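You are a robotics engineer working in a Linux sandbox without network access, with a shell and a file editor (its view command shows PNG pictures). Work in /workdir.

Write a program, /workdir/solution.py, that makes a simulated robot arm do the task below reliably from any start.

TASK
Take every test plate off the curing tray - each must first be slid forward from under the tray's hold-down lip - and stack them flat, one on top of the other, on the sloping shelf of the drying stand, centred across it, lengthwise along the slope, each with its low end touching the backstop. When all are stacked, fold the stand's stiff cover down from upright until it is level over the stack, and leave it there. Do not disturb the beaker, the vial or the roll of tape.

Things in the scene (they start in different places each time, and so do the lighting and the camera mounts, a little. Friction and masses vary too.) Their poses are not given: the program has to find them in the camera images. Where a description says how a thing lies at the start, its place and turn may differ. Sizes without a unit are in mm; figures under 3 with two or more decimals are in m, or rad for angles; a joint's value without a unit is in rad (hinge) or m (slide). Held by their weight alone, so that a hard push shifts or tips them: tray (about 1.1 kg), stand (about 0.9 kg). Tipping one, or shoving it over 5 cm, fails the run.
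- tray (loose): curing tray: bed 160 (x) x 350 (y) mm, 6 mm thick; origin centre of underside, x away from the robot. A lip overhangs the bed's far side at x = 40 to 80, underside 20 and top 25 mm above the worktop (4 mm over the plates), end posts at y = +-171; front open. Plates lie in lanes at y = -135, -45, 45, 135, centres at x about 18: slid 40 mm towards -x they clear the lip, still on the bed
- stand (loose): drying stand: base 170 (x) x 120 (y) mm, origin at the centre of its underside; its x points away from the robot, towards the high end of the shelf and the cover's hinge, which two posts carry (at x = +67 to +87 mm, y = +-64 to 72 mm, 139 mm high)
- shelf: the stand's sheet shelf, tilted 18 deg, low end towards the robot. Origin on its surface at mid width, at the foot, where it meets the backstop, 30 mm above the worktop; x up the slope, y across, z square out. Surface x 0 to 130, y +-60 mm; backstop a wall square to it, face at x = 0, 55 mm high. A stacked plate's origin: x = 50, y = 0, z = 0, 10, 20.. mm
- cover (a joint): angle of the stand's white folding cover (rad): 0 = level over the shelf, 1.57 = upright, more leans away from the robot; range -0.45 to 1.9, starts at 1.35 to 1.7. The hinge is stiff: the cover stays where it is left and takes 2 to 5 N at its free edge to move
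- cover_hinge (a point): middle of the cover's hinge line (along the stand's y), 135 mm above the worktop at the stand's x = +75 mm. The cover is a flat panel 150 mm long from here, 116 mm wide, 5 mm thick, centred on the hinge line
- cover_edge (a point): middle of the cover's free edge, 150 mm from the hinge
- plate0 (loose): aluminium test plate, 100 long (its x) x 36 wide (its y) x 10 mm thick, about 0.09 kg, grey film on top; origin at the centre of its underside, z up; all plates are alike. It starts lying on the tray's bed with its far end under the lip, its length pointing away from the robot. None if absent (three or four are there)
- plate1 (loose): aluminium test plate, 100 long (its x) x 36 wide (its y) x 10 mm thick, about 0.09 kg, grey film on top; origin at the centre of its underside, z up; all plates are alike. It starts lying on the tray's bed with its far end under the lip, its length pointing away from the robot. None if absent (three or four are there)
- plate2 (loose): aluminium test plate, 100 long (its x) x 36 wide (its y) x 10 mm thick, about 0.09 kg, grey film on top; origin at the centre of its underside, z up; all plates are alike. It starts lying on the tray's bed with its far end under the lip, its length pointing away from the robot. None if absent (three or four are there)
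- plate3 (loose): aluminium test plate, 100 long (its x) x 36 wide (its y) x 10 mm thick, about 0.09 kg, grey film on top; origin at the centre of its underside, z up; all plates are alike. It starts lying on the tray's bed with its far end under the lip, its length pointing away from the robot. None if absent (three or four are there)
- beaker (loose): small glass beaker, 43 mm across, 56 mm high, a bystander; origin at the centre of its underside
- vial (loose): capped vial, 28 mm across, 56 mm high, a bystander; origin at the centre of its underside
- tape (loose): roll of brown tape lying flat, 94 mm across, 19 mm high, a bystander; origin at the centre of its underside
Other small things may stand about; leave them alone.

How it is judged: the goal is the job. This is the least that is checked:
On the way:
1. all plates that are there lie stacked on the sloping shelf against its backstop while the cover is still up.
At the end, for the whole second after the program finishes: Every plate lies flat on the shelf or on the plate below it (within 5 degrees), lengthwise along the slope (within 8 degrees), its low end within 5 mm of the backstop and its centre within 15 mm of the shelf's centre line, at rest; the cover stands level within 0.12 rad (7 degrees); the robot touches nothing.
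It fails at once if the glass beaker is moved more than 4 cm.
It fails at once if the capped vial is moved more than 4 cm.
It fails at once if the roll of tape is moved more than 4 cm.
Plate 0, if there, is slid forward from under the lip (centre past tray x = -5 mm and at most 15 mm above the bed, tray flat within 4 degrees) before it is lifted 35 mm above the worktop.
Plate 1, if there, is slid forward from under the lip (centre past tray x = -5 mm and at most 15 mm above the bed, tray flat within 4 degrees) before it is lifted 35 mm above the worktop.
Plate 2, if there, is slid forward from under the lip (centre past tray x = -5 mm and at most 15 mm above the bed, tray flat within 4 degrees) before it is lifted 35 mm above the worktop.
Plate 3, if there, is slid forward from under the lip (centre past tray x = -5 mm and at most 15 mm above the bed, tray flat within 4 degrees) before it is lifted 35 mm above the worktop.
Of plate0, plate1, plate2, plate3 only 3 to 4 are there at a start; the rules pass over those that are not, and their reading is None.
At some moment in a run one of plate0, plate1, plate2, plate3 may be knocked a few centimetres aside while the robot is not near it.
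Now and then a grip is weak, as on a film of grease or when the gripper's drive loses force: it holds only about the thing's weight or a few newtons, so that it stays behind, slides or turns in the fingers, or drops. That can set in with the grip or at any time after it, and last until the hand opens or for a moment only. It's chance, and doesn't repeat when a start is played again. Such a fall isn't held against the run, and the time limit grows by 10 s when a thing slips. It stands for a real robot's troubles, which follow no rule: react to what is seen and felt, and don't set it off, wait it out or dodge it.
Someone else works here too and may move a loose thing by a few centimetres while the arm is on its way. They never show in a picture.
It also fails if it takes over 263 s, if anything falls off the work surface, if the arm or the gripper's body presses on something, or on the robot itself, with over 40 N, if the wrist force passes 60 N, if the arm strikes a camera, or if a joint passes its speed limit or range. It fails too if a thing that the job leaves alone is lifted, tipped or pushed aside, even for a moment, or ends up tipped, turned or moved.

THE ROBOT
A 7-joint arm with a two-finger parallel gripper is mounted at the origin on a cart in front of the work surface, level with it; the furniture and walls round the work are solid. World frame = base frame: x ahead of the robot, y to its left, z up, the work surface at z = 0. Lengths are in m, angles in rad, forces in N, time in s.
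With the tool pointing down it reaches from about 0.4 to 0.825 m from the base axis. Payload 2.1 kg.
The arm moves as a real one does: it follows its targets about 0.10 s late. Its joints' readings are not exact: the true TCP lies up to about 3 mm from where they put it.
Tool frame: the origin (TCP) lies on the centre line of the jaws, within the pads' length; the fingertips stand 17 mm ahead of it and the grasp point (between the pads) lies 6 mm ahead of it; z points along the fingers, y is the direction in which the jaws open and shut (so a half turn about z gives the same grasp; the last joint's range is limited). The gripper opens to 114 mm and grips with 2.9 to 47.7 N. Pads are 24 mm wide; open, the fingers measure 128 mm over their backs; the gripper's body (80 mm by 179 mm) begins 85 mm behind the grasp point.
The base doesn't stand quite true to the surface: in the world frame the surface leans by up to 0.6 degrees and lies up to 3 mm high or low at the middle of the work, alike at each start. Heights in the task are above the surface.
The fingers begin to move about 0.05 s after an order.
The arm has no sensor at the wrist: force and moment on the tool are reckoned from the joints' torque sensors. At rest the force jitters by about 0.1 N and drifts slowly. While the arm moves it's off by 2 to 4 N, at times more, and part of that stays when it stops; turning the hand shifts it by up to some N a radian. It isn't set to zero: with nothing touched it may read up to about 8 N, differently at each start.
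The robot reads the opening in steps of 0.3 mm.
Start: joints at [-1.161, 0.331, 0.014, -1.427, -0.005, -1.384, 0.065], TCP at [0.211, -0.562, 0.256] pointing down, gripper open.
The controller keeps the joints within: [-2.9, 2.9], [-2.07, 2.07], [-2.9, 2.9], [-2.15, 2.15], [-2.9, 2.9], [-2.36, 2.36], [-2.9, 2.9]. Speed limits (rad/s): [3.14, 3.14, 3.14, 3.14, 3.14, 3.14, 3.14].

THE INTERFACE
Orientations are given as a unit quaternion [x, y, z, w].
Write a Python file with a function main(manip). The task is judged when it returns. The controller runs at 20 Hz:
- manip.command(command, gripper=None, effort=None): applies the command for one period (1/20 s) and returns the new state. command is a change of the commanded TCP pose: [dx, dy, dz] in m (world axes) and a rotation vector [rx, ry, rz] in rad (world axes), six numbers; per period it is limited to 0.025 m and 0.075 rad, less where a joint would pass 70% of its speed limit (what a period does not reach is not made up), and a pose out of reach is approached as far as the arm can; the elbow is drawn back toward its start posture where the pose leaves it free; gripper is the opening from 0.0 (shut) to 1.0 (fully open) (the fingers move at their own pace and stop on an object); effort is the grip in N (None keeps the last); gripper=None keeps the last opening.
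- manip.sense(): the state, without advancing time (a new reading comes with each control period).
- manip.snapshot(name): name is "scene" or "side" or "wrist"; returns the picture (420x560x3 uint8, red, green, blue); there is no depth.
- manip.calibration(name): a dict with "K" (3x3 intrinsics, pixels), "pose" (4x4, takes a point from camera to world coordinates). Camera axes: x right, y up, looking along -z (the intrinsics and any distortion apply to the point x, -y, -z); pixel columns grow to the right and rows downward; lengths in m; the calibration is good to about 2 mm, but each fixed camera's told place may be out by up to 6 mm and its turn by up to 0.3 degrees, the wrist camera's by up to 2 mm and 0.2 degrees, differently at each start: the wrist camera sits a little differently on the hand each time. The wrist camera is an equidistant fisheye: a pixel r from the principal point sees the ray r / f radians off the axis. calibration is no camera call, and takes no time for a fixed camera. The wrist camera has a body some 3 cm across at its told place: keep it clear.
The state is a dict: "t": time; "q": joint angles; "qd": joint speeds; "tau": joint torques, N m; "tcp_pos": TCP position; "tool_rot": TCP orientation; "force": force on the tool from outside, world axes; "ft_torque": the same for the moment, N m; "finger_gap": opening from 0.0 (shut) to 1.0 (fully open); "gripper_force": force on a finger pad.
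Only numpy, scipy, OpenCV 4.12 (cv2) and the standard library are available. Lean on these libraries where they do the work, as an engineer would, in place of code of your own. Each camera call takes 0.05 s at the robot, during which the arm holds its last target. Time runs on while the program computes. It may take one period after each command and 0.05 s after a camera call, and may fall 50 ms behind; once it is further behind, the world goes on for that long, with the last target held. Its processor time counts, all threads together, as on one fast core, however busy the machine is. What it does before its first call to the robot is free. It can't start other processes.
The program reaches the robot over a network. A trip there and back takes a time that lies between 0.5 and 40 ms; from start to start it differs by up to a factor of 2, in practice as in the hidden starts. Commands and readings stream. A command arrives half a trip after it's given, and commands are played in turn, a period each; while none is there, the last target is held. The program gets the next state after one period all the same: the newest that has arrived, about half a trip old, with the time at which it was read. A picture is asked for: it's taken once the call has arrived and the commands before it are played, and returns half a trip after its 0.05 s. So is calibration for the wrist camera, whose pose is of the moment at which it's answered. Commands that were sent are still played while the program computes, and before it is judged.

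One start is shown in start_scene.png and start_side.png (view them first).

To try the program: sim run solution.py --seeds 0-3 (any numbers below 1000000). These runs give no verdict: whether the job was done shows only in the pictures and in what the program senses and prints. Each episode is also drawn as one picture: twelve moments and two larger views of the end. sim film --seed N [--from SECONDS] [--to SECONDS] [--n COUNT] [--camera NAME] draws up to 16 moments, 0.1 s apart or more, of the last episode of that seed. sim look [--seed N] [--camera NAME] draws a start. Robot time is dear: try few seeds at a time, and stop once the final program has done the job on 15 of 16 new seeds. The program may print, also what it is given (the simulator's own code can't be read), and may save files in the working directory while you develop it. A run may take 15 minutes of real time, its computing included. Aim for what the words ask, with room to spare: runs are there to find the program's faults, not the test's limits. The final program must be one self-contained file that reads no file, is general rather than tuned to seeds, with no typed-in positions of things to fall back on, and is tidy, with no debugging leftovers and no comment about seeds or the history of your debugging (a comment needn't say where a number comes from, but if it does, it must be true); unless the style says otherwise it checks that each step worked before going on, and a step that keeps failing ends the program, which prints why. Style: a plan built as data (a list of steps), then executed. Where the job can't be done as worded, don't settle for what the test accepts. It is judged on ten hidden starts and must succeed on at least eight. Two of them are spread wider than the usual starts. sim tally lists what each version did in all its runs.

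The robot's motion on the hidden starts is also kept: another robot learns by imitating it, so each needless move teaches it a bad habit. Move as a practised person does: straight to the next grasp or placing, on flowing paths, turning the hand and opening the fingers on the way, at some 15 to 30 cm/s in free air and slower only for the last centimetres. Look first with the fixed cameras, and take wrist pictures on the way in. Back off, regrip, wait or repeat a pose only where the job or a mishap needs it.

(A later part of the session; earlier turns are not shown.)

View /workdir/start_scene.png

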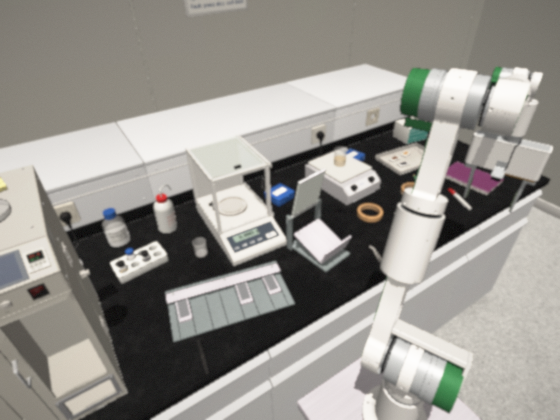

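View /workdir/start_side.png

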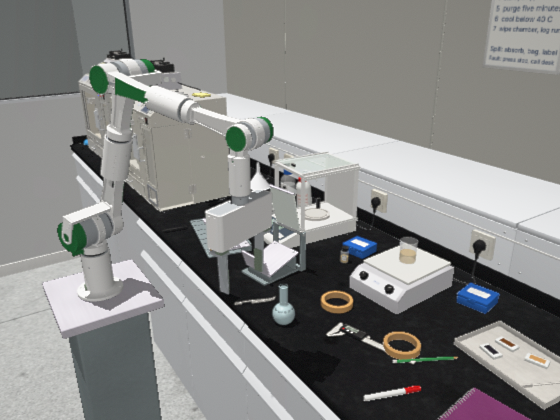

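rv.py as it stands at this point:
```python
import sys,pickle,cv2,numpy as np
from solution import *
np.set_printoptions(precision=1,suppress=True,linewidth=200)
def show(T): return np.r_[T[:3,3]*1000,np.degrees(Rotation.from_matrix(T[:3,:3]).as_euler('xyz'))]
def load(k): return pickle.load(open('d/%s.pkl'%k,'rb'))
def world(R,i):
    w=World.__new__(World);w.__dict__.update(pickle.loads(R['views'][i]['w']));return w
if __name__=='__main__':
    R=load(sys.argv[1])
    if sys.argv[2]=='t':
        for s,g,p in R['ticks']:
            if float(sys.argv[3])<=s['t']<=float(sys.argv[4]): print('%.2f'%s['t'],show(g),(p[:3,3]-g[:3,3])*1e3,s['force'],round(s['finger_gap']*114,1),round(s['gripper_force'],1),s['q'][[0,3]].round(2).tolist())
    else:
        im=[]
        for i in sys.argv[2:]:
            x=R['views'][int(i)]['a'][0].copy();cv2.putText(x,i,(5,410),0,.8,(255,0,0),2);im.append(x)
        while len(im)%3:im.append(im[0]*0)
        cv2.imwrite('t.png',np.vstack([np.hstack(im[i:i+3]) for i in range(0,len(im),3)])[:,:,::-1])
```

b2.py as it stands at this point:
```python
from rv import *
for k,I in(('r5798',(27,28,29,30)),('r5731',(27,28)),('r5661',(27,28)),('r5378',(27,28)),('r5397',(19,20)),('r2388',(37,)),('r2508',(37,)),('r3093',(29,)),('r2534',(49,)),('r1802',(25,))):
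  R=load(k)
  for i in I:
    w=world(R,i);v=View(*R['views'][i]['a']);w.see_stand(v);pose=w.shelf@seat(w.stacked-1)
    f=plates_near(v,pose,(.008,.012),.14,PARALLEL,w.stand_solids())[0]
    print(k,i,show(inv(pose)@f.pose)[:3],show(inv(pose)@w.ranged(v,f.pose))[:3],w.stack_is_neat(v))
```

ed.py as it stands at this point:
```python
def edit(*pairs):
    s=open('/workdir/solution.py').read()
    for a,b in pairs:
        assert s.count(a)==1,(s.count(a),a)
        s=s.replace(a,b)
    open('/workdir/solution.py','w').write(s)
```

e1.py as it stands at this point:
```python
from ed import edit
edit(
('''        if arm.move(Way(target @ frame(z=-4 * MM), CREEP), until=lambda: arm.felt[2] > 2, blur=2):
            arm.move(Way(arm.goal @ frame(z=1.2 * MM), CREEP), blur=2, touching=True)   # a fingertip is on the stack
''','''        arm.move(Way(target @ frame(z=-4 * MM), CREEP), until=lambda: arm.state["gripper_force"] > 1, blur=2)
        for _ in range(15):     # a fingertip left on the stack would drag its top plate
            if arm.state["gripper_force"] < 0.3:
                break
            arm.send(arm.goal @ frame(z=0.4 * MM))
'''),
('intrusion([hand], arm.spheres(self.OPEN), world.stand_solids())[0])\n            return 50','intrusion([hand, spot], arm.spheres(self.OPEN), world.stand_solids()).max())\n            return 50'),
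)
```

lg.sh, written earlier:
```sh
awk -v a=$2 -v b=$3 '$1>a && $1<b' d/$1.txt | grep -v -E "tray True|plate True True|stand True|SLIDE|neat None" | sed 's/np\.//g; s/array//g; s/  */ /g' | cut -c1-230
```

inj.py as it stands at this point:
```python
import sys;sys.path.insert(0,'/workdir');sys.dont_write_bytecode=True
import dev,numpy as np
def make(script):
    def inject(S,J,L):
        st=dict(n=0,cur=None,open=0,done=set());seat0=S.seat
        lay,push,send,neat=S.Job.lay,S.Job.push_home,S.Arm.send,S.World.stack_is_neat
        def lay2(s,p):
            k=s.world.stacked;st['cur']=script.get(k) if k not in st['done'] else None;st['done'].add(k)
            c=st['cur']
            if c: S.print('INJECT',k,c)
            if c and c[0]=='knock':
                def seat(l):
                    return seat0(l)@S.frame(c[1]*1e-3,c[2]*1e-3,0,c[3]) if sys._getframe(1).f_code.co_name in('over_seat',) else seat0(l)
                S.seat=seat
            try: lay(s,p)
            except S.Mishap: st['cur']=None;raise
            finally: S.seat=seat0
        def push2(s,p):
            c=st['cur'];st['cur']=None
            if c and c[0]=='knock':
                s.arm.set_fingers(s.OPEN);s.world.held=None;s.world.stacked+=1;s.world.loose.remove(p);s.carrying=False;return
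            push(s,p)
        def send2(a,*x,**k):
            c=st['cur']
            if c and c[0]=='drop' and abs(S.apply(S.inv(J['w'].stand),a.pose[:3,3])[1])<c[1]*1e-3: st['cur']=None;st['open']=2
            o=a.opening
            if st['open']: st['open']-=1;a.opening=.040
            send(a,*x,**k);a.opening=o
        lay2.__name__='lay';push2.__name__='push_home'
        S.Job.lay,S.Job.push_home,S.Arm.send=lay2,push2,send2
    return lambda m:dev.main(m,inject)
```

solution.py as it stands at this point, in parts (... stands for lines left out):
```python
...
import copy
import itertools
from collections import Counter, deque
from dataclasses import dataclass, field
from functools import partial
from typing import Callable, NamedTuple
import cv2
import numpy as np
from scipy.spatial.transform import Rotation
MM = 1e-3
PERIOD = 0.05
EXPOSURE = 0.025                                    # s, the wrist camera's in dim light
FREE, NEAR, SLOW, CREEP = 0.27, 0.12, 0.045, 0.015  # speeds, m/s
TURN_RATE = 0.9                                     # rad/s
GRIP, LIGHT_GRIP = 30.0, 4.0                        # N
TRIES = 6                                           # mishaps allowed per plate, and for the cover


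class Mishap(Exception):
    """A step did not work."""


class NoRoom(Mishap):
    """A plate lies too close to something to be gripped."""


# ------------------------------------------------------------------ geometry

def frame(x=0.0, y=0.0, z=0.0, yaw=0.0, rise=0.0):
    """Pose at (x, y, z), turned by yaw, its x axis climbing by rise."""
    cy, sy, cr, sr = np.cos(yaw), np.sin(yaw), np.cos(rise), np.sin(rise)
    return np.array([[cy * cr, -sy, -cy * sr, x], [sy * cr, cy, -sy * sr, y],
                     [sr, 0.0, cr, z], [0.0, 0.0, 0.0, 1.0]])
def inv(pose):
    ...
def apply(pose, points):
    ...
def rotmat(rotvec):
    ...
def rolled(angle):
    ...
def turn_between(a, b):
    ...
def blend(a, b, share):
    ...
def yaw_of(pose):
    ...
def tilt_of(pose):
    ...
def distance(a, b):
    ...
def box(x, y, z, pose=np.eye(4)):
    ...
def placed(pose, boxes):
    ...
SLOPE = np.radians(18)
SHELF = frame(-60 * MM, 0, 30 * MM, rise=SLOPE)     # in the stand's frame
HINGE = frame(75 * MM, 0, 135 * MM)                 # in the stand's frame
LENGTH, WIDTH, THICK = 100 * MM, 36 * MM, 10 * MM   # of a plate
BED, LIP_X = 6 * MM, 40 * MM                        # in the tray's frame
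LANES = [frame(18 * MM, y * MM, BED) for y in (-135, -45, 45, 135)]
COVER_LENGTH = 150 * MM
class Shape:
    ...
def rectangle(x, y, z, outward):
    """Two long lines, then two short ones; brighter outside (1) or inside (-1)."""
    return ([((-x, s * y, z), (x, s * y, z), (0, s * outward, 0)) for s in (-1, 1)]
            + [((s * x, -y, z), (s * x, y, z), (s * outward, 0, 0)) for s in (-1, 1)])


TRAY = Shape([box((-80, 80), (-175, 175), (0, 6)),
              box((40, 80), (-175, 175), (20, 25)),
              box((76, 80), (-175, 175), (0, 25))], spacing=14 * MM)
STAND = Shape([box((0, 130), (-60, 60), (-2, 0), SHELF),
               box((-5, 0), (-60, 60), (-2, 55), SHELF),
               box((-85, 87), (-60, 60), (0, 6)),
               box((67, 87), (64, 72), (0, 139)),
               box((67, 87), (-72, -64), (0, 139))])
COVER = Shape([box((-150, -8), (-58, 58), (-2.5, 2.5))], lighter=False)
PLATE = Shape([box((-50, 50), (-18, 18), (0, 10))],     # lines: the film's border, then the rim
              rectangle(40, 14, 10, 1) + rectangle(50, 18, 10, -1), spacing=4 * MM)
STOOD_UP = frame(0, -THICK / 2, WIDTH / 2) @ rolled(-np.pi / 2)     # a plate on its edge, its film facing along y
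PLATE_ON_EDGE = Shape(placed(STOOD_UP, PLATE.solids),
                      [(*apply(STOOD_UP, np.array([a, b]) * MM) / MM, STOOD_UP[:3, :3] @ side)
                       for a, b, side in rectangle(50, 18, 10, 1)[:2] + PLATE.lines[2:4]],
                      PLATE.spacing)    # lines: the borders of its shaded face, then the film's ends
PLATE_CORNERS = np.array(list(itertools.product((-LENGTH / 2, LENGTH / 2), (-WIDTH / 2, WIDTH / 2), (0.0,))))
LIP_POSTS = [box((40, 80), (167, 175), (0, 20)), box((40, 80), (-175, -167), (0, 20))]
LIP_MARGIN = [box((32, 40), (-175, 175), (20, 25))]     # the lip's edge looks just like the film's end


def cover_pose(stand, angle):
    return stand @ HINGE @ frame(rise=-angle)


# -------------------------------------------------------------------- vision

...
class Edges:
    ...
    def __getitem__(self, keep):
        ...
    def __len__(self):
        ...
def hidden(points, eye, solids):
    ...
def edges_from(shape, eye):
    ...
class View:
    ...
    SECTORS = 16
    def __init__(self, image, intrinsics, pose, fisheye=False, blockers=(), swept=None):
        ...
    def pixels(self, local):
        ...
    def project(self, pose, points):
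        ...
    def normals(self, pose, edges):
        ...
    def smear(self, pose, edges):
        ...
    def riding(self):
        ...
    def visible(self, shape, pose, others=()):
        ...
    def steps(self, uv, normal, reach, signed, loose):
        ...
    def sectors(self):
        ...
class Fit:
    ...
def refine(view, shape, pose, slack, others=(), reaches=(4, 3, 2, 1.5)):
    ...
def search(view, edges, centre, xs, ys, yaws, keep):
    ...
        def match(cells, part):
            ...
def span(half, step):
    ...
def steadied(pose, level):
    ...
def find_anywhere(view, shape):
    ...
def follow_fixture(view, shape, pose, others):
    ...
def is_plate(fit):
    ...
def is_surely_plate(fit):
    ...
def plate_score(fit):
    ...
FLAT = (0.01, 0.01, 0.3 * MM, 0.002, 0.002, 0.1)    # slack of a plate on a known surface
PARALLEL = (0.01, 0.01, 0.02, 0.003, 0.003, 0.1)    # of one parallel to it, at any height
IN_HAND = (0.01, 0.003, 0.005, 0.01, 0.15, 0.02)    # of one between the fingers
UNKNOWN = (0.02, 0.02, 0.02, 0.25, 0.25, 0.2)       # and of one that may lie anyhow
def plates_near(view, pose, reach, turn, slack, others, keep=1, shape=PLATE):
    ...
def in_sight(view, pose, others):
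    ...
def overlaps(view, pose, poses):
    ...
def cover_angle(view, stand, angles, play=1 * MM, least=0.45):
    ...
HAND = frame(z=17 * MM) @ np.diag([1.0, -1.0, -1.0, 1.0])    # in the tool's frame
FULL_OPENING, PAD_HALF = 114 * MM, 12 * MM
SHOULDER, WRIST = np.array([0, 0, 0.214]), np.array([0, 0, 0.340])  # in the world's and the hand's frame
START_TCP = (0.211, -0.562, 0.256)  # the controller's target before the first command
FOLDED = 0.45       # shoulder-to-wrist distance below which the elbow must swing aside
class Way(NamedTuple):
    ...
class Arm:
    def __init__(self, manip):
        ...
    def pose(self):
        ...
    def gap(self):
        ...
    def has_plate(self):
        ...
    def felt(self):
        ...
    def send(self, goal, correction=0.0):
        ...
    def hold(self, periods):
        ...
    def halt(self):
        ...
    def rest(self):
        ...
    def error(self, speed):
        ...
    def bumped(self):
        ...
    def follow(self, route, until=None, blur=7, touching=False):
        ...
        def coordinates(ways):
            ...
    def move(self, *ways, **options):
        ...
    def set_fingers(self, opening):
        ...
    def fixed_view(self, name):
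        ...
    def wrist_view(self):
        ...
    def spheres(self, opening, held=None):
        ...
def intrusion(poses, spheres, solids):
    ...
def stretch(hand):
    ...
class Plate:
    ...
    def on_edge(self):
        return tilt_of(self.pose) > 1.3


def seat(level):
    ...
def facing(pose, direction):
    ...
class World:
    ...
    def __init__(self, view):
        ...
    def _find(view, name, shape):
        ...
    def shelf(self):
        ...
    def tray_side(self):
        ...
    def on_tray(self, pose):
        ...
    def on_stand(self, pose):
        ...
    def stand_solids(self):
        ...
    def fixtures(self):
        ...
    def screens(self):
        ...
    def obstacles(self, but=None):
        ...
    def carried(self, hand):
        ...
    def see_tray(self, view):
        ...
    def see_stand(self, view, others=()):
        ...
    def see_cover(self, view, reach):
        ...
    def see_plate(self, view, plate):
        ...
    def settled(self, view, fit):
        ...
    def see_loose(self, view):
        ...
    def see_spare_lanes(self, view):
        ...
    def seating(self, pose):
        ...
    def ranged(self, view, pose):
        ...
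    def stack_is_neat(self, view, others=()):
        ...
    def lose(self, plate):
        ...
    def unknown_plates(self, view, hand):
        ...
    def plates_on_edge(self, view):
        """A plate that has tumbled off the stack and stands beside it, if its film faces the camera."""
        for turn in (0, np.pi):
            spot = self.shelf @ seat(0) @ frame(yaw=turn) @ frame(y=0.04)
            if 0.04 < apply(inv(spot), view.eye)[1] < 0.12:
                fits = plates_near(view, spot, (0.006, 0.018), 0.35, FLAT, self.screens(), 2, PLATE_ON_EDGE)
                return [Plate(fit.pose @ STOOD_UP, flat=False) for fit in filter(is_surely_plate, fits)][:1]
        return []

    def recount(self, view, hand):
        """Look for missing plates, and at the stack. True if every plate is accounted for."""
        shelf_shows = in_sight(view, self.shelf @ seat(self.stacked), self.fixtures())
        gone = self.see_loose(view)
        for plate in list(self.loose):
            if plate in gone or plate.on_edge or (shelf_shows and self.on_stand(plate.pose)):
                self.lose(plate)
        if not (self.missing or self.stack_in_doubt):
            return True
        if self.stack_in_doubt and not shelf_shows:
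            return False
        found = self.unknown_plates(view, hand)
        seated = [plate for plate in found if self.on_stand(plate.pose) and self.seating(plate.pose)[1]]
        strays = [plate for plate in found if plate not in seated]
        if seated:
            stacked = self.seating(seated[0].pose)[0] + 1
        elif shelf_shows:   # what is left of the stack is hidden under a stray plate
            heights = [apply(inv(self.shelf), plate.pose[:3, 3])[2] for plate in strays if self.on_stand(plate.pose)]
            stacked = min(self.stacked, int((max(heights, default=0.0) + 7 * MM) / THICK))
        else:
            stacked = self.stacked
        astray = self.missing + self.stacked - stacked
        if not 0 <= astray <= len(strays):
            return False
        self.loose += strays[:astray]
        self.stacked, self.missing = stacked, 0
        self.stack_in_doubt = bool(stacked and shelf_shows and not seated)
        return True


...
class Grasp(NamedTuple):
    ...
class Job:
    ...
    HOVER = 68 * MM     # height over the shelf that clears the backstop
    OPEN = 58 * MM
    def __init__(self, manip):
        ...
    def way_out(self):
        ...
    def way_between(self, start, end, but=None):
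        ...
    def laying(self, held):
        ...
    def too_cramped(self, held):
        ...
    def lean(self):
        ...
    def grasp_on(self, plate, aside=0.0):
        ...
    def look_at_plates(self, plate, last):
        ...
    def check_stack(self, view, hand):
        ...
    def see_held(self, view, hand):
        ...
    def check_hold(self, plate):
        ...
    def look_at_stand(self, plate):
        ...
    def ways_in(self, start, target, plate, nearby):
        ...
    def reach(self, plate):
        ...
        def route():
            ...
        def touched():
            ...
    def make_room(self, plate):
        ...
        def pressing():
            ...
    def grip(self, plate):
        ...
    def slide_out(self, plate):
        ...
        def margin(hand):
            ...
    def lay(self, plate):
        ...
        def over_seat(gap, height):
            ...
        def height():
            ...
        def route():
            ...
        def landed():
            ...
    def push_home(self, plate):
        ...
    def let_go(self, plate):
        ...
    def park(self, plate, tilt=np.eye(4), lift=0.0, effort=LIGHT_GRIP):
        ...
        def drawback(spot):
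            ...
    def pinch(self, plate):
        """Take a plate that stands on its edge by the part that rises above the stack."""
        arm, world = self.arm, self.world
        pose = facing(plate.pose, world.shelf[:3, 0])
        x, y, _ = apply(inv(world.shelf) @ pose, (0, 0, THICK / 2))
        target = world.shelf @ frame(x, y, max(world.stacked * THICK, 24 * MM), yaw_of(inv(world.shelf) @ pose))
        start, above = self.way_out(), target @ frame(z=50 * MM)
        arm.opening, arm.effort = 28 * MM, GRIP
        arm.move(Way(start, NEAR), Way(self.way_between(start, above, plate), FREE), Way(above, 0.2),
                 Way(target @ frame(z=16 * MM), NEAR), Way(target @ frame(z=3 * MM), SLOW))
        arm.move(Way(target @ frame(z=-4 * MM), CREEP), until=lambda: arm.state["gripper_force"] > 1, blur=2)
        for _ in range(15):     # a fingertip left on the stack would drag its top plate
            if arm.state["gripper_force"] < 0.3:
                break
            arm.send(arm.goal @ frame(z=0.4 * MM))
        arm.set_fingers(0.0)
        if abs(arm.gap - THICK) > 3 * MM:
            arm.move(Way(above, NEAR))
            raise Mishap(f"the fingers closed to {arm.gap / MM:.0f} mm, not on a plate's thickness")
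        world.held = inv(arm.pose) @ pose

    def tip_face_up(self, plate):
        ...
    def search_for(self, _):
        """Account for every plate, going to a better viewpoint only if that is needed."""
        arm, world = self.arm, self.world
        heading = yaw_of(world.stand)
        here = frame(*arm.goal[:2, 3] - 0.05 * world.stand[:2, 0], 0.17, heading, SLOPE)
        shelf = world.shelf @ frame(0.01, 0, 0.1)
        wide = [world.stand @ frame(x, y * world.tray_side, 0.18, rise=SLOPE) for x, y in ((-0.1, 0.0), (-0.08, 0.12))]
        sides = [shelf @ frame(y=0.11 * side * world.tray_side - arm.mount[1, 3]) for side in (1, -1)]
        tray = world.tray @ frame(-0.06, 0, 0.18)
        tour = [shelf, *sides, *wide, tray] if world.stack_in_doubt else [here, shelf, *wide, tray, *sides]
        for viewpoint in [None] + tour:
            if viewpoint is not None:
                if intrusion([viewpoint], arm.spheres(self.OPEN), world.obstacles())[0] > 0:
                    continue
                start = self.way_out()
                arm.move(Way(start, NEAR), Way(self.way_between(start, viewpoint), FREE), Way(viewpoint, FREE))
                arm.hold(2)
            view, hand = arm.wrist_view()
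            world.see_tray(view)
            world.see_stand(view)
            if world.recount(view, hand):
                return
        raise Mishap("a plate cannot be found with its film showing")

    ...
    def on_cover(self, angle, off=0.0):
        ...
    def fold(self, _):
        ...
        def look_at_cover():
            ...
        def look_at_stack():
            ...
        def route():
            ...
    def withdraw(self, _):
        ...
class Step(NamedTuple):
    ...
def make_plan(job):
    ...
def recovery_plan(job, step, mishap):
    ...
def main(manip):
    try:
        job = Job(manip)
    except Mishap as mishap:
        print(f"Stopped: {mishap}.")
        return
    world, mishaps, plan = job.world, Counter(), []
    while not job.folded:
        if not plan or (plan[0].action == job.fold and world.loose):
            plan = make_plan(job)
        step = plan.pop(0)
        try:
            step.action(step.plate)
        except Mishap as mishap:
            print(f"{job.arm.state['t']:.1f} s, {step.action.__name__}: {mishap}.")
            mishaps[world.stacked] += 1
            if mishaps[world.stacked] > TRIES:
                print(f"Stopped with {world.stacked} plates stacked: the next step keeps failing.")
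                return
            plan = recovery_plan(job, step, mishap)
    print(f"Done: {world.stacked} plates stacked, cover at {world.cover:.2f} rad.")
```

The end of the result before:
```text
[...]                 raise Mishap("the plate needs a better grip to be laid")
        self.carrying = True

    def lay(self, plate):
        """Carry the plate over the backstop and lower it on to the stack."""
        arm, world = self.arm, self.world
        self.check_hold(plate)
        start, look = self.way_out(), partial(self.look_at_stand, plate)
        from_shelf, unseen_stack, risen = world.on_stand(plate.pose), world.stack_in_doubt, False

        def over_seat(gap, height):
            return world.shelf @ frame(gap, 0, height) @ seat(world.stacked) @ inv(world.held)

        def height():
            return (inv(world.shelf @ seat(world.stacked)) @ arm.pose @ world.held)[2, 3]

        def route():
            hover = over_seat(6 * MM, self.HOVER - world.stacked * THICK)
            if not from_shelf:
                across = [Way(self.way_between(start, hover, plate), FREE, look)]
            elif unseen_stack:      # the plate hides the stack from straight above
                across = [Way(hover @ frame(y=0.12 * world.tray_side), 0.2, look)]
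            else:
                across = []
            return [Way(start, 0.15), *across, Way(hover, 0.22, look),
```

```bash
cd /workdir && cat > b2.py <<'E'
from rv import *
np.set_printoptions(precision=2)
o=[]
for k,i in(('r6079',33),('r6079',40),('r6079',47),('r5991',33),('r5798',33)):
    R=load(k);w=world(R,i);v=View(*R['views'][i]['a']);w.see_stand(v)
    o.append(cv2.resize(R['views'][i]['a'][0][60:260,90:240,::-1],None,fx=2.6,fy=2.6))
    spot=w.shelf@seat(0)@frame(yaw=np.pi)@frame(y=.04);print(k,i,apply(inv(spot),v.eye))
    e=v.visible(PLATE_ON_EDGE,spot,w.screens())
    for s in search(v,e,spot,span(.006,.002),span(.018,.002),span(.35,.07),2):
        f=refine(v,PLATE_ON_EDGE,s,FLAT,w.screens());print('    edge',show(inv(w.shelf)@s).round(0),show(inv(w.shelf)@f.pose).round(0),f.lines,round(f.support,2),f.count)
cv2.imwrite('t.png',np.hstack(o))
E
python3 b2.py
```

View /workdir/t.png

```text
r6079 33 [-0.04  0.07  0.28]
    edge [ 50. -32.   0.   0.   0. 180.] [ 49. -30.   0.   0.  -0. 178.] [0.06 1.   0.34 0.17] 0.48 62
r6079 40 [-0.05  0.06  0.28]
    edge [ 50. -32.   0.   0.   0. 180.] [ 50. -31.   0.   0.  -0. 178.] [0.04 1.   0.28 0.  ] 0.45 62
r6079 47 [-0.05  0.06  0.28]
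    edge [ 56. -30.   0.   0.   0. 176.] [ 58. -31.  -0.  -0.   0. 178.] [0.03 0.92 0.39 0.01] 0.42 62
    edge [  44.  -40.    0.    0.    0. -168.] [  44.  -38.    0.    0.   -0. -170.] [0.14 0.09 0.33 0.44] 0.17 60
r5991 33 [-0.04  0.07  0.28]
    edge [ 50. -34.   0.   0.   0. 180.] [  50.  -34.   -0.   -0.   -0. -180.] [1.   1.   1.   0.98] 1.0 62
    edge [ 50. -52.   0.   0.   0. 160.] [ 51. -51.  -0.  -0.   0. 157.] [0.13 0.09 0.91 1.  ] 0.27 62
r5798 33 [-0.04  0.07  0.28]
    edge [ 50. -36.   0.   0.   0. 180.] [  50.  -35.   -0.   -0.   -0. -180.] [1.   1.   1.   0.98] 1.0 62
    edge [  44.  -22.    0.    0.    0. -160.] [  46.  -21.   -0.   -0.   -0. -161.] [0.17 0.13 0.14 0.83] 0.21 62
```

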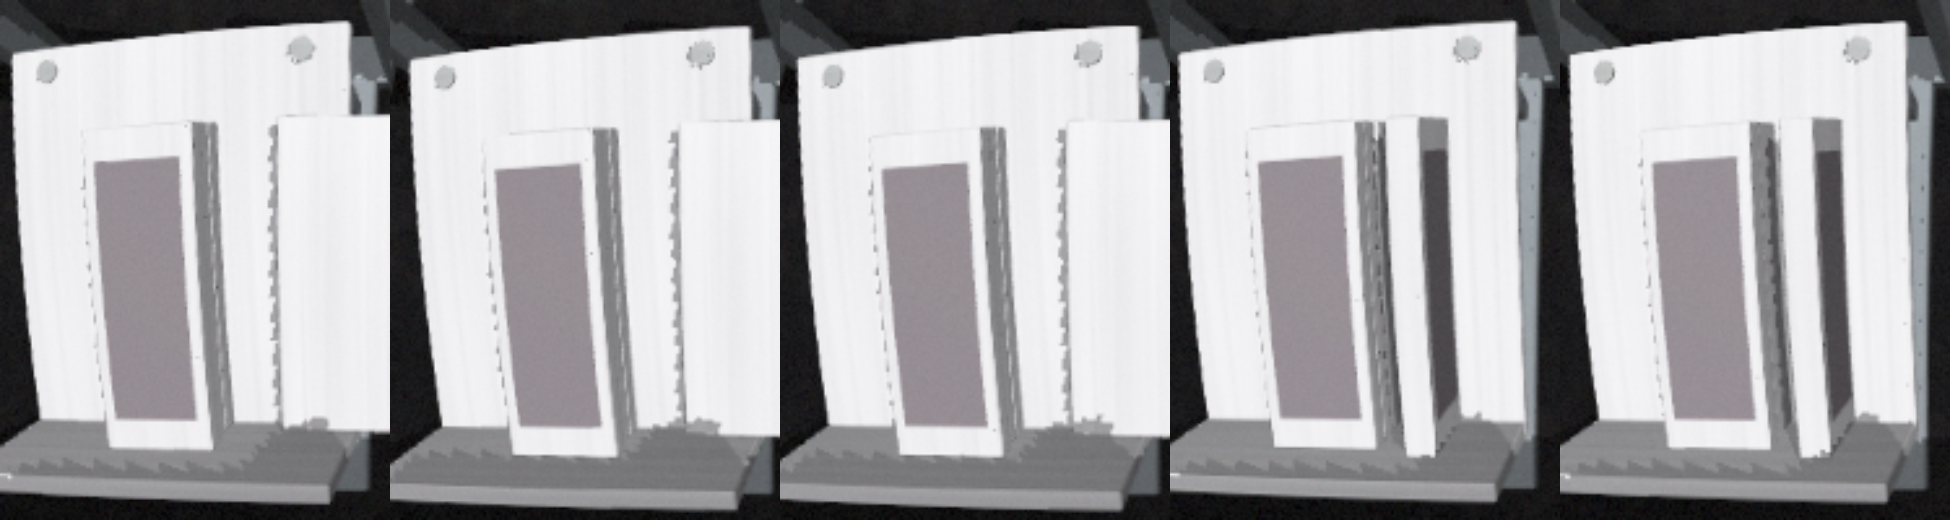

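```bash
cd /workdir && cat > e1.py <<'E'
from ed import edit
edit(
('''    """A step did not work."""
''','''    """A step did not work."""
    tries = 1   # how many of the allowed tries it uses up


class NotFound(Mishap):
    """A whole search has not accounted for every plate."""
    tries = 3
'''),
('raise Mishap("a plate cannot be found','raise NotFound("a plate cannot be found'),
('mishaps[world.stacked] += 1','mishaps[world.stacked] += mishap.tries'),
('''print(f"Stopped with {world.stacked} plates stacked: the next step keeps failing.")''','''print(f"Stopped, the job unfinished: {step.action.__name__} keeps failing.")'''),
)
E
python3 e1.py; sim run dev.py --seeds 1070; k=$(ls -t d/*.txt | head -1 | sed 's/d.//;s/.txt//'); sh lg.sh $k 45 70 | cut -c1-160
```

```text
seed 1070: ran (68.49 s, 13.49 s of it while the program computed)
  peaks (forces smoothed over 0.04 s; joint_speed as a share of its limit): {'wrist_N': 12.31, 'joint_speed': 0.75}; upsets: ['plate3 knocked at 36.2 s']
  printed:
    6.1 s, slide_out: the plate needs a better grip to be laid.
    36.8 s, fold: the stack has been disturbed.
    52.3 s, search_for: a plate cannot be found with its film showing.
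    67.1 s, search_for: a plate cannot be found with its film showing.
    Stopped, the job unfinished: search_for keeps failing.
    r6155
seed 1070 drawn, picture: /workdir/pics/film_50_1070.png
1 run
45.71 view 33
45.71 seating (2, True_) [50.4 0.8 18.8 0. -0. 0.1]
45.71 seating (2, True_) [50.4 0.8 18.8 0. -0. 0.1]
45.71 seating (2, True_) [50.4 0.8 18.8 0. -0. 0.1]
45.71 recount False 4 0 True [] 919
47.72 view 34
47.72 seating (2, False_) [49.6 1.1 18.1 3.5 2.3 -0.2]
47.72 seating (2, True_) [49.8 0.5 17.5 0. 0. -0. ]
47.72 seating (2, True_) [49.8 0.5 17.5 0. 0. -0. ]
47.72 recount False 4 0 True [] 1071
49.83 view 35
49.83 seating (2, True_) [49.6 0.8 17.8 1.2 0.1 -0.3]
49.83 seating (2, True_) [49.5 0.3 17. 0. 0. -0.3]
49.83 seating (2, True_) [49.5 0.3 17. 0. 0. -0.3]
49.83 recount False 4 0 True [] 1047
52.29 view 36
52.29 recount False 4 0 True [] 0
52.29 ## 52.3 s, search_for: a plate cannot be found with its film showing.
52.29 LET_GO
52.69 SEARCH_FOR
52.76 view 37
52.76 recount False 4 0 True [] 0
54.48 view 38
54.48 seating (2, True_) [49.8 0.5 17.1 0. 0. -0.1]
54.48 seating (2, True_) [49.8 0.5 17.1 0. 0. -0.1]
54.48 seating (2, True_) [49.8 0.5 17.1 0. 0. -0.1]
54.48 recount False 4 0 True [] 987
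57.06 view 39
57.06 seating (2, True_) [49.6 0.9 18. 1.3 -0.2 -0.1]
57.06 seating (2, True_) [49.4 0.2 16.9 0. 0. -0.2]
57.06 seating (2, True_) [49.4 0.2 16.9 0. 0. -0.2]
57.06 recount False 4 0 True [] 991
60.62 view 40
60.62 seating (2, True_) [50.2 0.9 18.3 -0. -0. 0.2]
60.62 seating (2, True_) [50.2 1. 18.2 0. -0. 0.2]
60.62 seating (2, True_) [50.2 1. 18.2 0. -0. 0.2]
60.62 recount False 4 0 True [] 1015
62.71 view 41
62.71 seating (2, True_) [49.9 1. 17.9 3.1 0.9 -0.1]
62.71 seating (2, True_) [49.9 0.5 17.8 0. 0. -0.1]
62.71 seating (2, True_) [49.9 0.5 17.8 0. 0. -0.1]
62.71 recount False 4 0 True [] 927
64.65 view 42
64.65 seating (2, True_) [49. -0.1 15.8 0.6 0.7 -0.5]
64.65 seating (2, True_) [49.1 -0.3 15.7 0. 0. -0.2]
64.65 seating (2, True_) [49.1 -0.3 15.7 0. 0. -0.2]
64.65 recount False 4 0 True [] 1066
67.06 view 43
67.06 recount False 4 0 True [] 3
67.06 ## 67.1 s, search_for: a plate cannot be found with its film showing.
67.06 ## Stopped, the job unfinished: search_for keeps failing.
```

```bash
cd /workdir && python3 rv.py r6155 31 33 32; cat iC.py; sed -i 's/s.carrying=False;return/s.carrying=False;s.final_check=True;return/' inj.py; cat > iE.py <<'E'
import sys;sys.path.insert(0,'/workdir')
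import inj
main=inj.make({3:('knock',3,-23,0.03)})
E
sim run iE.py --seeds 12; k=$(ls -t d/*.txt | head -1 | sed 's/d.//;s/.txt//'); sh lg.sh $k 28 90 | cut -c1-160
```

View /workdir/t.png

```text
import sys;sys.path.insert(0,'/workdir')
import inj
main=inj.make({1:('knock',3,-25,0.05)})
seed 12: ran (64.92 s, 13.88 s of it while the program computed)
  peaks (forces smoothed over 0.04 s; joint_speed as a share of its limit): {'wrist_N': 7.22, 'joint_speed': 0.45}; upsets: ['plate1 knocked at 14.6 s']
  printed:
    INJECT 3 ('knock', 3, -23, 0.03)
    35.7 s, fold: the stack has been disturbed.
    49.8 s, search_for: a plate cannot be found with its film showing.
    63.5 s, search_for: a plate cannot be found with its film showing.
    Stopped, the job unfinished: search_for keeps failing.
    r6208
seed 12 drawn, picture: /workdir/pics/film_51_12.png
1 run
28.64 view 20
28.64 grasp [-0. 0. 3.5 0. 0. 0. ] (0.058, False_, 0) 4
29.39 GRIP
29.74 gripped [ 1.6 0. -2.1 0. -0.2 0. ]
30.46 view 21
30.46 held [ 3.7 -0.3 -3.5 0. 0.9 -0.1] 12
30.46 ## INJECT 3 ('knock', 3, -23, 0.03)
30.46 LAY
32.27 view 22
32.27 held [ 4.1 -0.3 -5.5 0.1 -0.2 -0.1] 11
32.27 seating (2, True_) [49.8 -1.5 18.7 0. -0. 0.2]
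32.27 neat True 7
32.95 view 23
32.95 held [ 3.7 -0.4 -6.3 0.1 0.3 -0.2] 11
32.95 seating (2, True_) [48.9 -1. 15.9 -0. 0. -0.2]
32.95 neat True 7
33.85 landed [ 54.1 -22.4 27.8 0. -0. 2. ] [ 0.7 -1.4 3.1]
34.10 FOLD
35.12 view 24
35.12 cover True 1.367 8
35.48 view 25
35.48 seating (2, True_) [50. -1.9 18.3 0. 0. -0.7]
35.48 neat False 7
35.73 view 26
35.73 seating (2, True_) [50. -1.7 18.8 0. 0. 0.1]
35.73 neat False 7
35.73 ## 35.7 s, fold: the stack has been disturbed.
35.73 LET_GO
36.08 SEARCH_FOR
36.14 view 27
36.14 seating (2, True_) [51.1 -1.6 20.3 0. 0. -0.7]
36.14 seating (2, True_) [51. -1.6 20.2 0. 0. -0.7]
36.14 seating (2, True_) [51. -1.6 20.2 0. 0. -0.7]
36.14 recount False 4 0 True [] 999
38.38 view 28
38.38 seating (2, False_) [50.4 -0.7 19.4 6.4 -0.3 -0. ]
38.38 seating (2, True_) [50.2 -1.7 18.5 0. 0. -0. ]
38.38 seating (2, True_) [50.2 -1.7 18.5 0. 0. -0. ]
38.38 recount False 4 0 True [] 1051
40.49 view 29
40.49 seating (2, True_) [50.2 -1.4 18.9 0. -0. 0.2]
40.49 seating (2, True_) [50.2 -1.4 18.8 0. -0. 0.2]
40.49 seating (2, True_) [50.2 -1.4 18.8 0. -0. 0.2]
40.49 recount False 4 0 True [] 1091
42.98 view 30
42.98 tray False [462.8 -91.6 -2.3 0. 0.1 18.8] 1
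42.98 seating (2, True_) [50.5 -1.4 19.5 0.6 -0.4 0. ]
42.98 seating (2, True_) [50.4 -1.7 18.9 0. 0. -0.2]
42.98 seating (2, True_) [50.4 -1.7 18.9 0. 0. -0.2]
42.98 recount False 4 0 True [] 1043
44.99 view 31
44.99 seating (2, True_) [50.5 -1.1 19.7 3.6 -0.1 -0.1]
44.99 seating (2, True_) [50.4 -1.7 19.3 0. 0. -0.1]
44.99 seating (2, True_) [50.4 -1.7 19.3 0. 0. -0.1]
44.99 recount False 4 0 True [] 951
46.99 view 32
46.99 seating (2, True_) [50.2 -1.5 18.7 -0.3 -0.5 0.1]
46.99 seating (2, True_) [50.1 -1.3 18.1 -0. -0. 0.3]
46.99 seating (2, True_) [50.1 -1.3 18.1 -0. -0. 0.3]
46.99 recount False 4 0 True [] 1087
49.77 view 33
49.77 stand False [588.1 265.6 2.2 0.3 0. -13.9] 4
49.77 recount False 4 0 True [] 0
49.77 ## 49.8 s, search_for: a plate cannot be found with its film showing.
49.77 LET_GO
50.12 SEARCH_FOR
50.18 view 34
50.18 stand False [588.1 265.6 2.2 0.3 0. -13.9] 4
50.18 recount False 4 0 True [] 0
52.20 view 35
52.20 seating (2, False_) [50. -1.2 17.8 4.5 1.9 -0.4]
52.20 seating (2, True_) [50.2 -1.8 18.4 0. 0. -0.3]
52.20 seating (2, True_) [50.2 -1.8 18.4 0. 0. -0.3]
52.20 recount False 4 0 True [] 907
54.17 view 36
54.17 seating (2, True_) [50.8 -2.4 20.9 -0.7 -1.9 -0.5]
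54.17 seating (2, True_) [50.4 -1.6 19.4 -0. -0. 0.2]
54.17 seating (2, True_) [50.4 -1.6 19.4 -0. -0. 0.2]
54.17 recount False 4 0 True [] 1047
56.65 view 37
56.65 tray False [462.9 -91.5 -2. 0. 0.1 18.8] 2
56.65 seating (2, True_) [50.4 -1.5 19.1 0.6 -0.4 0. ]
56.65 seating (2, True_) [50.3 -1.8 18.5 0. 0. -0.2]
56.65 seating (2, True_) [50.3 -1.8 18.5 0. 0. -0.2]
56.65 recount False 4 0 True [] 987
58.65 view 38
58.65 seating (2, True_) [50. -1.9 19.3 0. 0. -0.2]
58.65 seating (2, True_) [50. -1.9 19.1 0. 0. -0.2]
58.65 seating (2, True_) [50. -1.9 19.1 0. 0. -0.2]
58.65 recount False 4 0 True [] 1039
60.81 view 39
60.81 seating (2, True_) [50. -1.1 17.9 0. -0. 0.3]
60.81 seating (2, True_) [49.9 -1.1 17.9 0. -0. 0.2]
60.81 seating (2, True_) [49.9 -1.1 17.9 0. -0. 0.2]
60.81 recount False 4 0 True [] 1027
63.54 view 40
63.54 stand False [588.1 265.5 2.2 0.3 0. -13.9] 3
63.54 recount False 4 0 True [] 0
63.54 ## 63.5 s, search_for: a plate cannot be found with its film showing.
63.54 ## Stopped, the job unfinished: search_for keeps failing.
```

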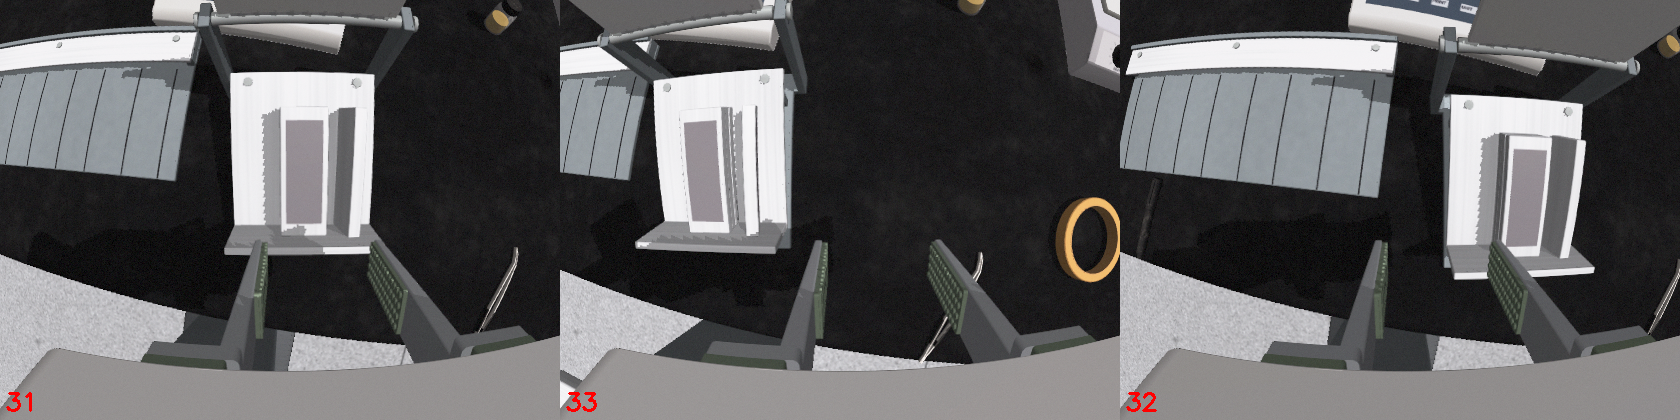

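```bash
cd /workdir && python3 rv.py r6208 28 29 30 32; cat > b2.py <<'E'
from rv import *
np.set_printoptions(precision=2)
for k,i in(('r6208',29),('r6208',32),('r6155',33)):
    R=load(k);w=world(R,i);v=View(*R['views'][i]['a']);w.see_stand(v)
    spot=w.shelf@seat(0)@frame(yaw=np.pi)@frame(y=.04);print(k,i,apply(inv(spot),v.eye))
    e=v.visible(PLATE_ON_EDGE,spot,w.screens())
    for s in search(v,e,spot,span(.006,.002),span(.018,.002),span(.35,.07),2):
        f=refine(v,PLATE_ON_EDGE,s,FLAT,w.screens());print('    edge',show(inv(w.shelf)@s).round(0),show(inv(w.shelf)@f.pose).round(0),f.lines,round(f.support,2),f.count)
E
python3 b2.py
```

View /workdir/t.png

```text
r6208 29 [-0.04  0.07  0.28]
    edge [ 50. -36.   0.   0.   0. 180.] [ 51. -34.   0.  -0.  -0. 180.] [0.61 0.1  1.   0.33] 0.41 62
    edge [ 54. -58.   0.   0.   0. 176.] [ 52. -58.  -0.  -0.   0. 179.] [0.04 0.99 0.21 0.  ] 0.44 62
r6208 32 [-0.06  0.06  0.33]
    edge [ 52. -38.   0.   0.   0. 176.] [ 51. -40.  -0.  -0.  -0. 179.] [0.07 1.   0.95 0.34] 0.56 62
    edge [ 44. -58.  -0.   0.   0. 180.] [  47.  -60.   -0.   -0.    0. -180.] [0.88 0.   0.36 0.18] 0.41 62
r6155 33 [-0.04  0.07  0.28]
    edge [ 54. -22.   0.   0.   0. 180.] [  54.  -22.   -0.   -0.    0. -180.] [0.92 0.03 0.41 0.33] 0.45 62
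    edge [ 50. -40.   0.   0.   0. 180.] [ 53. -40.  -0.  -0.  -0. 179.] [0.98 0.06 0.01 0.18] 0.44 62
```

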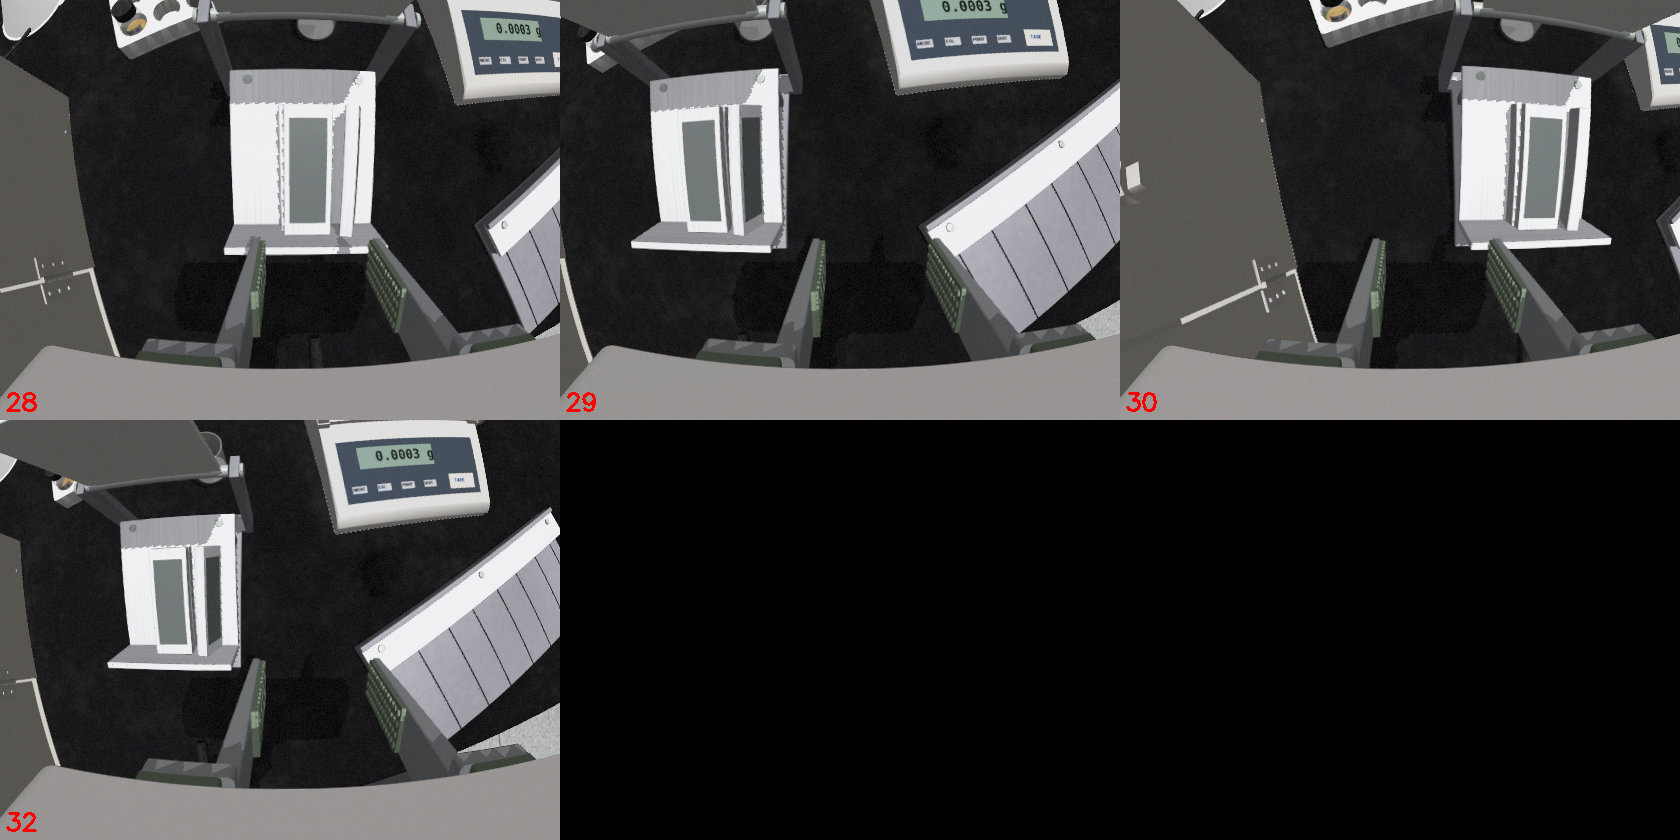

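```bash
cd /workdir && cat > e1.py <<'E'
from ed import edit
s=open('solution.py').read()
def cut(a,b): return s[s.index(a):s.index(b)]
edit(
(cut('STOOD_UP = ','PLATE_CORNERS ='),''),
('''def cover_pose(stand, angle):''','''def stood_up(roll=0.0):
    """A plate standing on its long edge, its film facing along y and rolled upwards."""
    return frame(z=THICK / 2 * abs(roll)) @ rolled(roll) @ frame(0, -THICK / 2, WIDTH / 2) @ rolled(-np.pi / 2)


def plate_on_edge(roll):
    """The shape of such a plate. Its lines are the borders of its shaded face, then the film's ends."""
    pose = stood_up(roll)
    lines = [(*apply(pose, np.array([a, b]) * MM) / MM, pose[:3, :3] @ side)
             for a, b, side in rectangle(50, 18, 10, 1)[:2] + PLATE.lines[2:4]]
    return Shape(placed(pose, PLATE.solids), lines, PLATE.spacing)


def cover_pose(stand, angle):'''),
(cut('''        for turn in (0, np.pi):
            spot''','    def recount('),'''        finds = []
        for turn, roll in itertools.product((0, np.pi), np.arange(-0.15, 0.4, 0.05)):
            spot = self.shelf @ seat(0) @ frame(yaw=turn) @ frame(y=0.04)
            if 0.04 < apply(inv(spot), view.eye)[1] < 0.12:
                fits = plates_near(view, spot, (0.006, 0.018), 0.35, FLAT, self.screens(), 2, plate_on_edge(roll))
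                finds += [(plate_score(fit), fit.pose @ stood_up(roll)) for fit in filter(is_surely_plate, fits)]
        return [Plate(max(finds, key=lambda find: find[0])[1], flat=False)] if finds else []

'''),
('tilt_of(self.pose) > 1.3','tilt_of(self.pose) > 1.1'),
(cut('''        pose = facing(plate.pose, world.shelf[:3, 0])
        x, y, _''','''        start, above = self.way_out(), target @ frame(z=50'''),'''        local = inv(world.shelf) @ plate.pose
        x, y, _ = apply(local, (0, 4 * MM - WIDTH / 2, THICK / 2))
        foot = world.shelf @ frame(x, y, yaw=yaw_of(local))
        target = facing(foot, world.shelf[:3, 0]) @ frame(z=max(world.stacked * THICK, 24 * MM))
'''),
('world.held = inv(arm.pose) @ pose\n','world.held = inv(arm.pose) @ facing(foot @ stood_up(), world.shelf[:3, 0])\n'),
)
E
python3 e1.py; awk 'length>120{print FNR": "length}' solution.py; cat > b2.py <<'E'
from rv import *
import glob,time
for k in 'r6208 r6155 r6079 r5991 r5798 r2388 r2290 r2534 r2508 r2268'.split():
    R=load(k)
    for l in R['log']:
        a=l.split()
        if a[1]=='view':i=int(a[2])
        if a[1]=='recount' and i<45:
            w=world(R,i);v=View(*R['views'][i]['a']);w.see_stand(v);t=time.process_time();P=w.plates_on_edge(v);t=time.process_time()-t
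            if t>.02: print(k,i,[(show(inv(w.shelf)@p.pose),p.on_edge) for p in P],round(t,2))
E
python3 b2.py
```

```text
r6208 29 [(array([ 50.7, -31.7,  17.4, -75.7,  -0. , 179. ]), np.True_)] 0.14
r6208 30 [] 0.14
r6208 32 [(array([ 50.6, -31.6,  17.7, -78.5,  -0. , 178.8]), np.True_)] 0.14
r6208 36 [(array([ 50.7, -31.7,  17.4, -75.7,  -0. , 179.1]), np.True_)] 0.14
r6208 37 [] 0.14
r6208 39 [(array([ 50.5, -31.3,  17.7, -78.5,  -0. , 179. ]), np.True_)] 0.13
r6155 32 [] 0.14
r6155 33 [] 0.12
r6155 35 [] 0.13
r6155 39 [] 0.13
r6155 40 [] 0.13
r6155 42 [] 0.13
r6079 32 [] 0.14
r6079 33 [] 0.13
r6079 35 [] 0.13
r6079 39 [] 0.14
r6079 40 [(array([ 58. , -28.9,  19.3, -98.6,   0. , 178.5]), np.True_)] 0.13
r6079 42 [] 0.13
r5991 32 [] 0.12
r5991 33 [(array([  50.4,  -28.6,   18. ,  -90. ,   -0. , -179.8]), np.True_)] 0.13
r5798 32 [] 0.13
r5798 33 [(array([  50.3,  -29.7,   18. ,  -90. ,   -0. , -179.8]), np.True_)] 0.11
r5798 40 [] 0.12
r2388 20 [(array([ 60.1,  49.7,  19.3, -98.6,   0. ,  -0.4]), np.True_)] 0.12
```

```bash
cd /workdir && python3 - <<'E'
from ed import edit
edit(('np.arange(-0.15, 0.4, 0.05)','np.arange(0, 0.4, 0.05)'),('(0.006, 0.018), 0.35','(0.002, 0.018), 0.35'))
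E
python3 b2.py | grep array;  sim run iE.py --seeds 12; k=$(ls -t d/*.txt | head -1 | sed 's/d.//;s/.txt//'); sh lg.sh $k 38 90 | cut -c1-160
```

```text
r6208 29 [(array([ 50.7, -31.7,  17.4, -75.7,  -0. , 179. ]), np.True_)] 0.1
r6208 32 [(array([ 50.6, -31.6,  17.7, -78.5,  -0. , 178.8]), np.True_)] 0.09
r6208 36 [(array([ 50.7, -31.7,  17.4, -75.7,  -0. , 179.1]), np.True_)] 0.08
r6208 39 [(array([ 50.5, -31.3,  17.7, -78.5,  -0. , 179. ]), np.True_)] 0.09
r5991 33 [(array([  50.4,  -28.6,   18. ,  -90. ,   -0. , -179.8]), np.True_)] 0.09
r5798 33 [(array([  50.3,  -29.7,   18. ,  -90. ,   -0. , -179.8]), np.True_)] 0.09
seed 12: ran (66.01 s, 6.3 s of it while the program computed)
  peaks (forces smoothed over 0.04 s; joint_speed as a share of its limit): {'wrist_N': 8.45, 'joint_speed': 0.63}; upsets: ['plate1 knocked at 17.1 s']
  printed:
    13.7 s, slide_out: the plate stayed behind on the bed.
    INJECT 3 ('knock', 3, -23, 0.03)
    38.5 s, fold: the stack has been disturbed.
    53.6 s, lay: the plate fell from the fingers.
    Done: 4 plates stacked, cover at -0.00 rad.
    r6341
seed 12 drawn, picture: /workdir/pics/film_52_12.png
1 run
38.21 view 28
38.21 seating (2, True_) [50. -2.2 17.3 0. 0. -0.3]
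38.21 neat False 7
38.47 view 29
38.47 seating (2, True_) [50. -1.9 19.4 0. 0. -0.1]
38.47 neat False 7
38.47 ## 38.5 s, fold: the stack has been disturbed.
38.47 LET_GO
38.82 SEARCH_FOR
38.88 view 30
38.88 seating (2, True_) [47.3 -2.1 13.2 1.1 3. -0.2]
38.88 seating (2, True_) [50.8 -1.9 19.3 0. 0. -0.2]
38.88 seating (2, True_) [50.8 -1.9 19.3 0. 0. -0.2]
38.88 recount False 4 0 True [] 911
41.23 view 31
41.23 seating (2, False_) [50.2 -1.1 18.4 6.8 1.3 -0.3]
41.23 seating (2, True_) [50.3 -2.2 18.4 0. 0. 0. ]
41.23 seating (2, True_) [50.3 -2.2 18.4 0. 0. 0. ]
41.23 recount False 4 0 True [] 915
43.27 view 32
43.27 seating (2, True_) [50.4 -1.9 19.2 0. -0. 0.2]
43.27 seating (2, True_) [50.4 -1.8 19. 0. -0. 0.2]
43.27 seating (2, False_) [ 50.3 -34.4 18. -90. -0. -179.7]
43.27 seating (2, True_) [50.4 -1.8 19. 0. -0. 0.2]
43.27 recount True 3 0 False [([562.6, 236.2, 64.5, -90.2, 18. , 166.4])] 935
43.27 PINCH
46.97 TIP_FACE_UP
50.72 LET_GO
51.17 REACH
51.17 grasp [-0. 0. 3.5 0. 0. 0. ] (0.058, False_, 0) 2
52.13 view 33
52.13 grasp [0. 0. 3.5 0. 0. 0. ] (0.058, False_, 0) 4
52.88 GRIP
53.23 gripped [-0.6 0. -3.9 0. 0. 0. ]
53.23 LAY
53.58 ## 53.6 s, lay: the plate fell from the fingers.
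53.58 LET_GO
54.08 SEARCH_FOR
54.15 view 34
54.15 stand False [588.2 265.5 2. 0.3 -0. -13.9] 0
54.15 recount True 3 0 False [([396.9, 22.2, 6. , 0.1, -0.2, 18.8])] 939
54.15 REACH
54.15 grasp [ 0. -0. 3.5 0. 0. 0. ] (0.058, False_, 0) 4
55.57 view 35
55.57 grasp [0. 0. 3.5 0. 0. 0. ] (0.058, False_, 0) 3
56.32 GRIP
56.67 gripped [ 0.6 0. -2.8 0. -0.1 0. ]
56.67 LAY
57.83 view 36
57.83 held [ 0.1 -0.2 -3. 0.1 0.6 -0.1] 10
57.83 seating (2, True_) [50.3 -2.1 19.1 -0. -0. -0.1]
57.83 neat True 7
58.49 view 37
58.49 held [ 0. -0.3 -3.1 0.1 0.6 -0.1] 10
59.14 landed [53.3 -0.9 29.1 -0.2 -0.1 0.4] [-1.3 -1.8 4.3]
59.14 PUSH_HOME
59.95 view 38
59.95 seating (3, True_) [49.3 -3.5 29.5 0. 0. -0.1]
59.95 neat True 7
59.95 FOLD
60.96 view 39
60.96 cover True 1.366 11
61.37 view 40
61.37 seating (3, True_) [50. -3.4 27.6 0. 0. -0. ]
61.37 neat True 12
63.72 WITHDRAW
64.63 view 41
64.63 cover True -0.004 27
64.63 ## Done: 4 plates stacked, cover at -0.00 rad.
```

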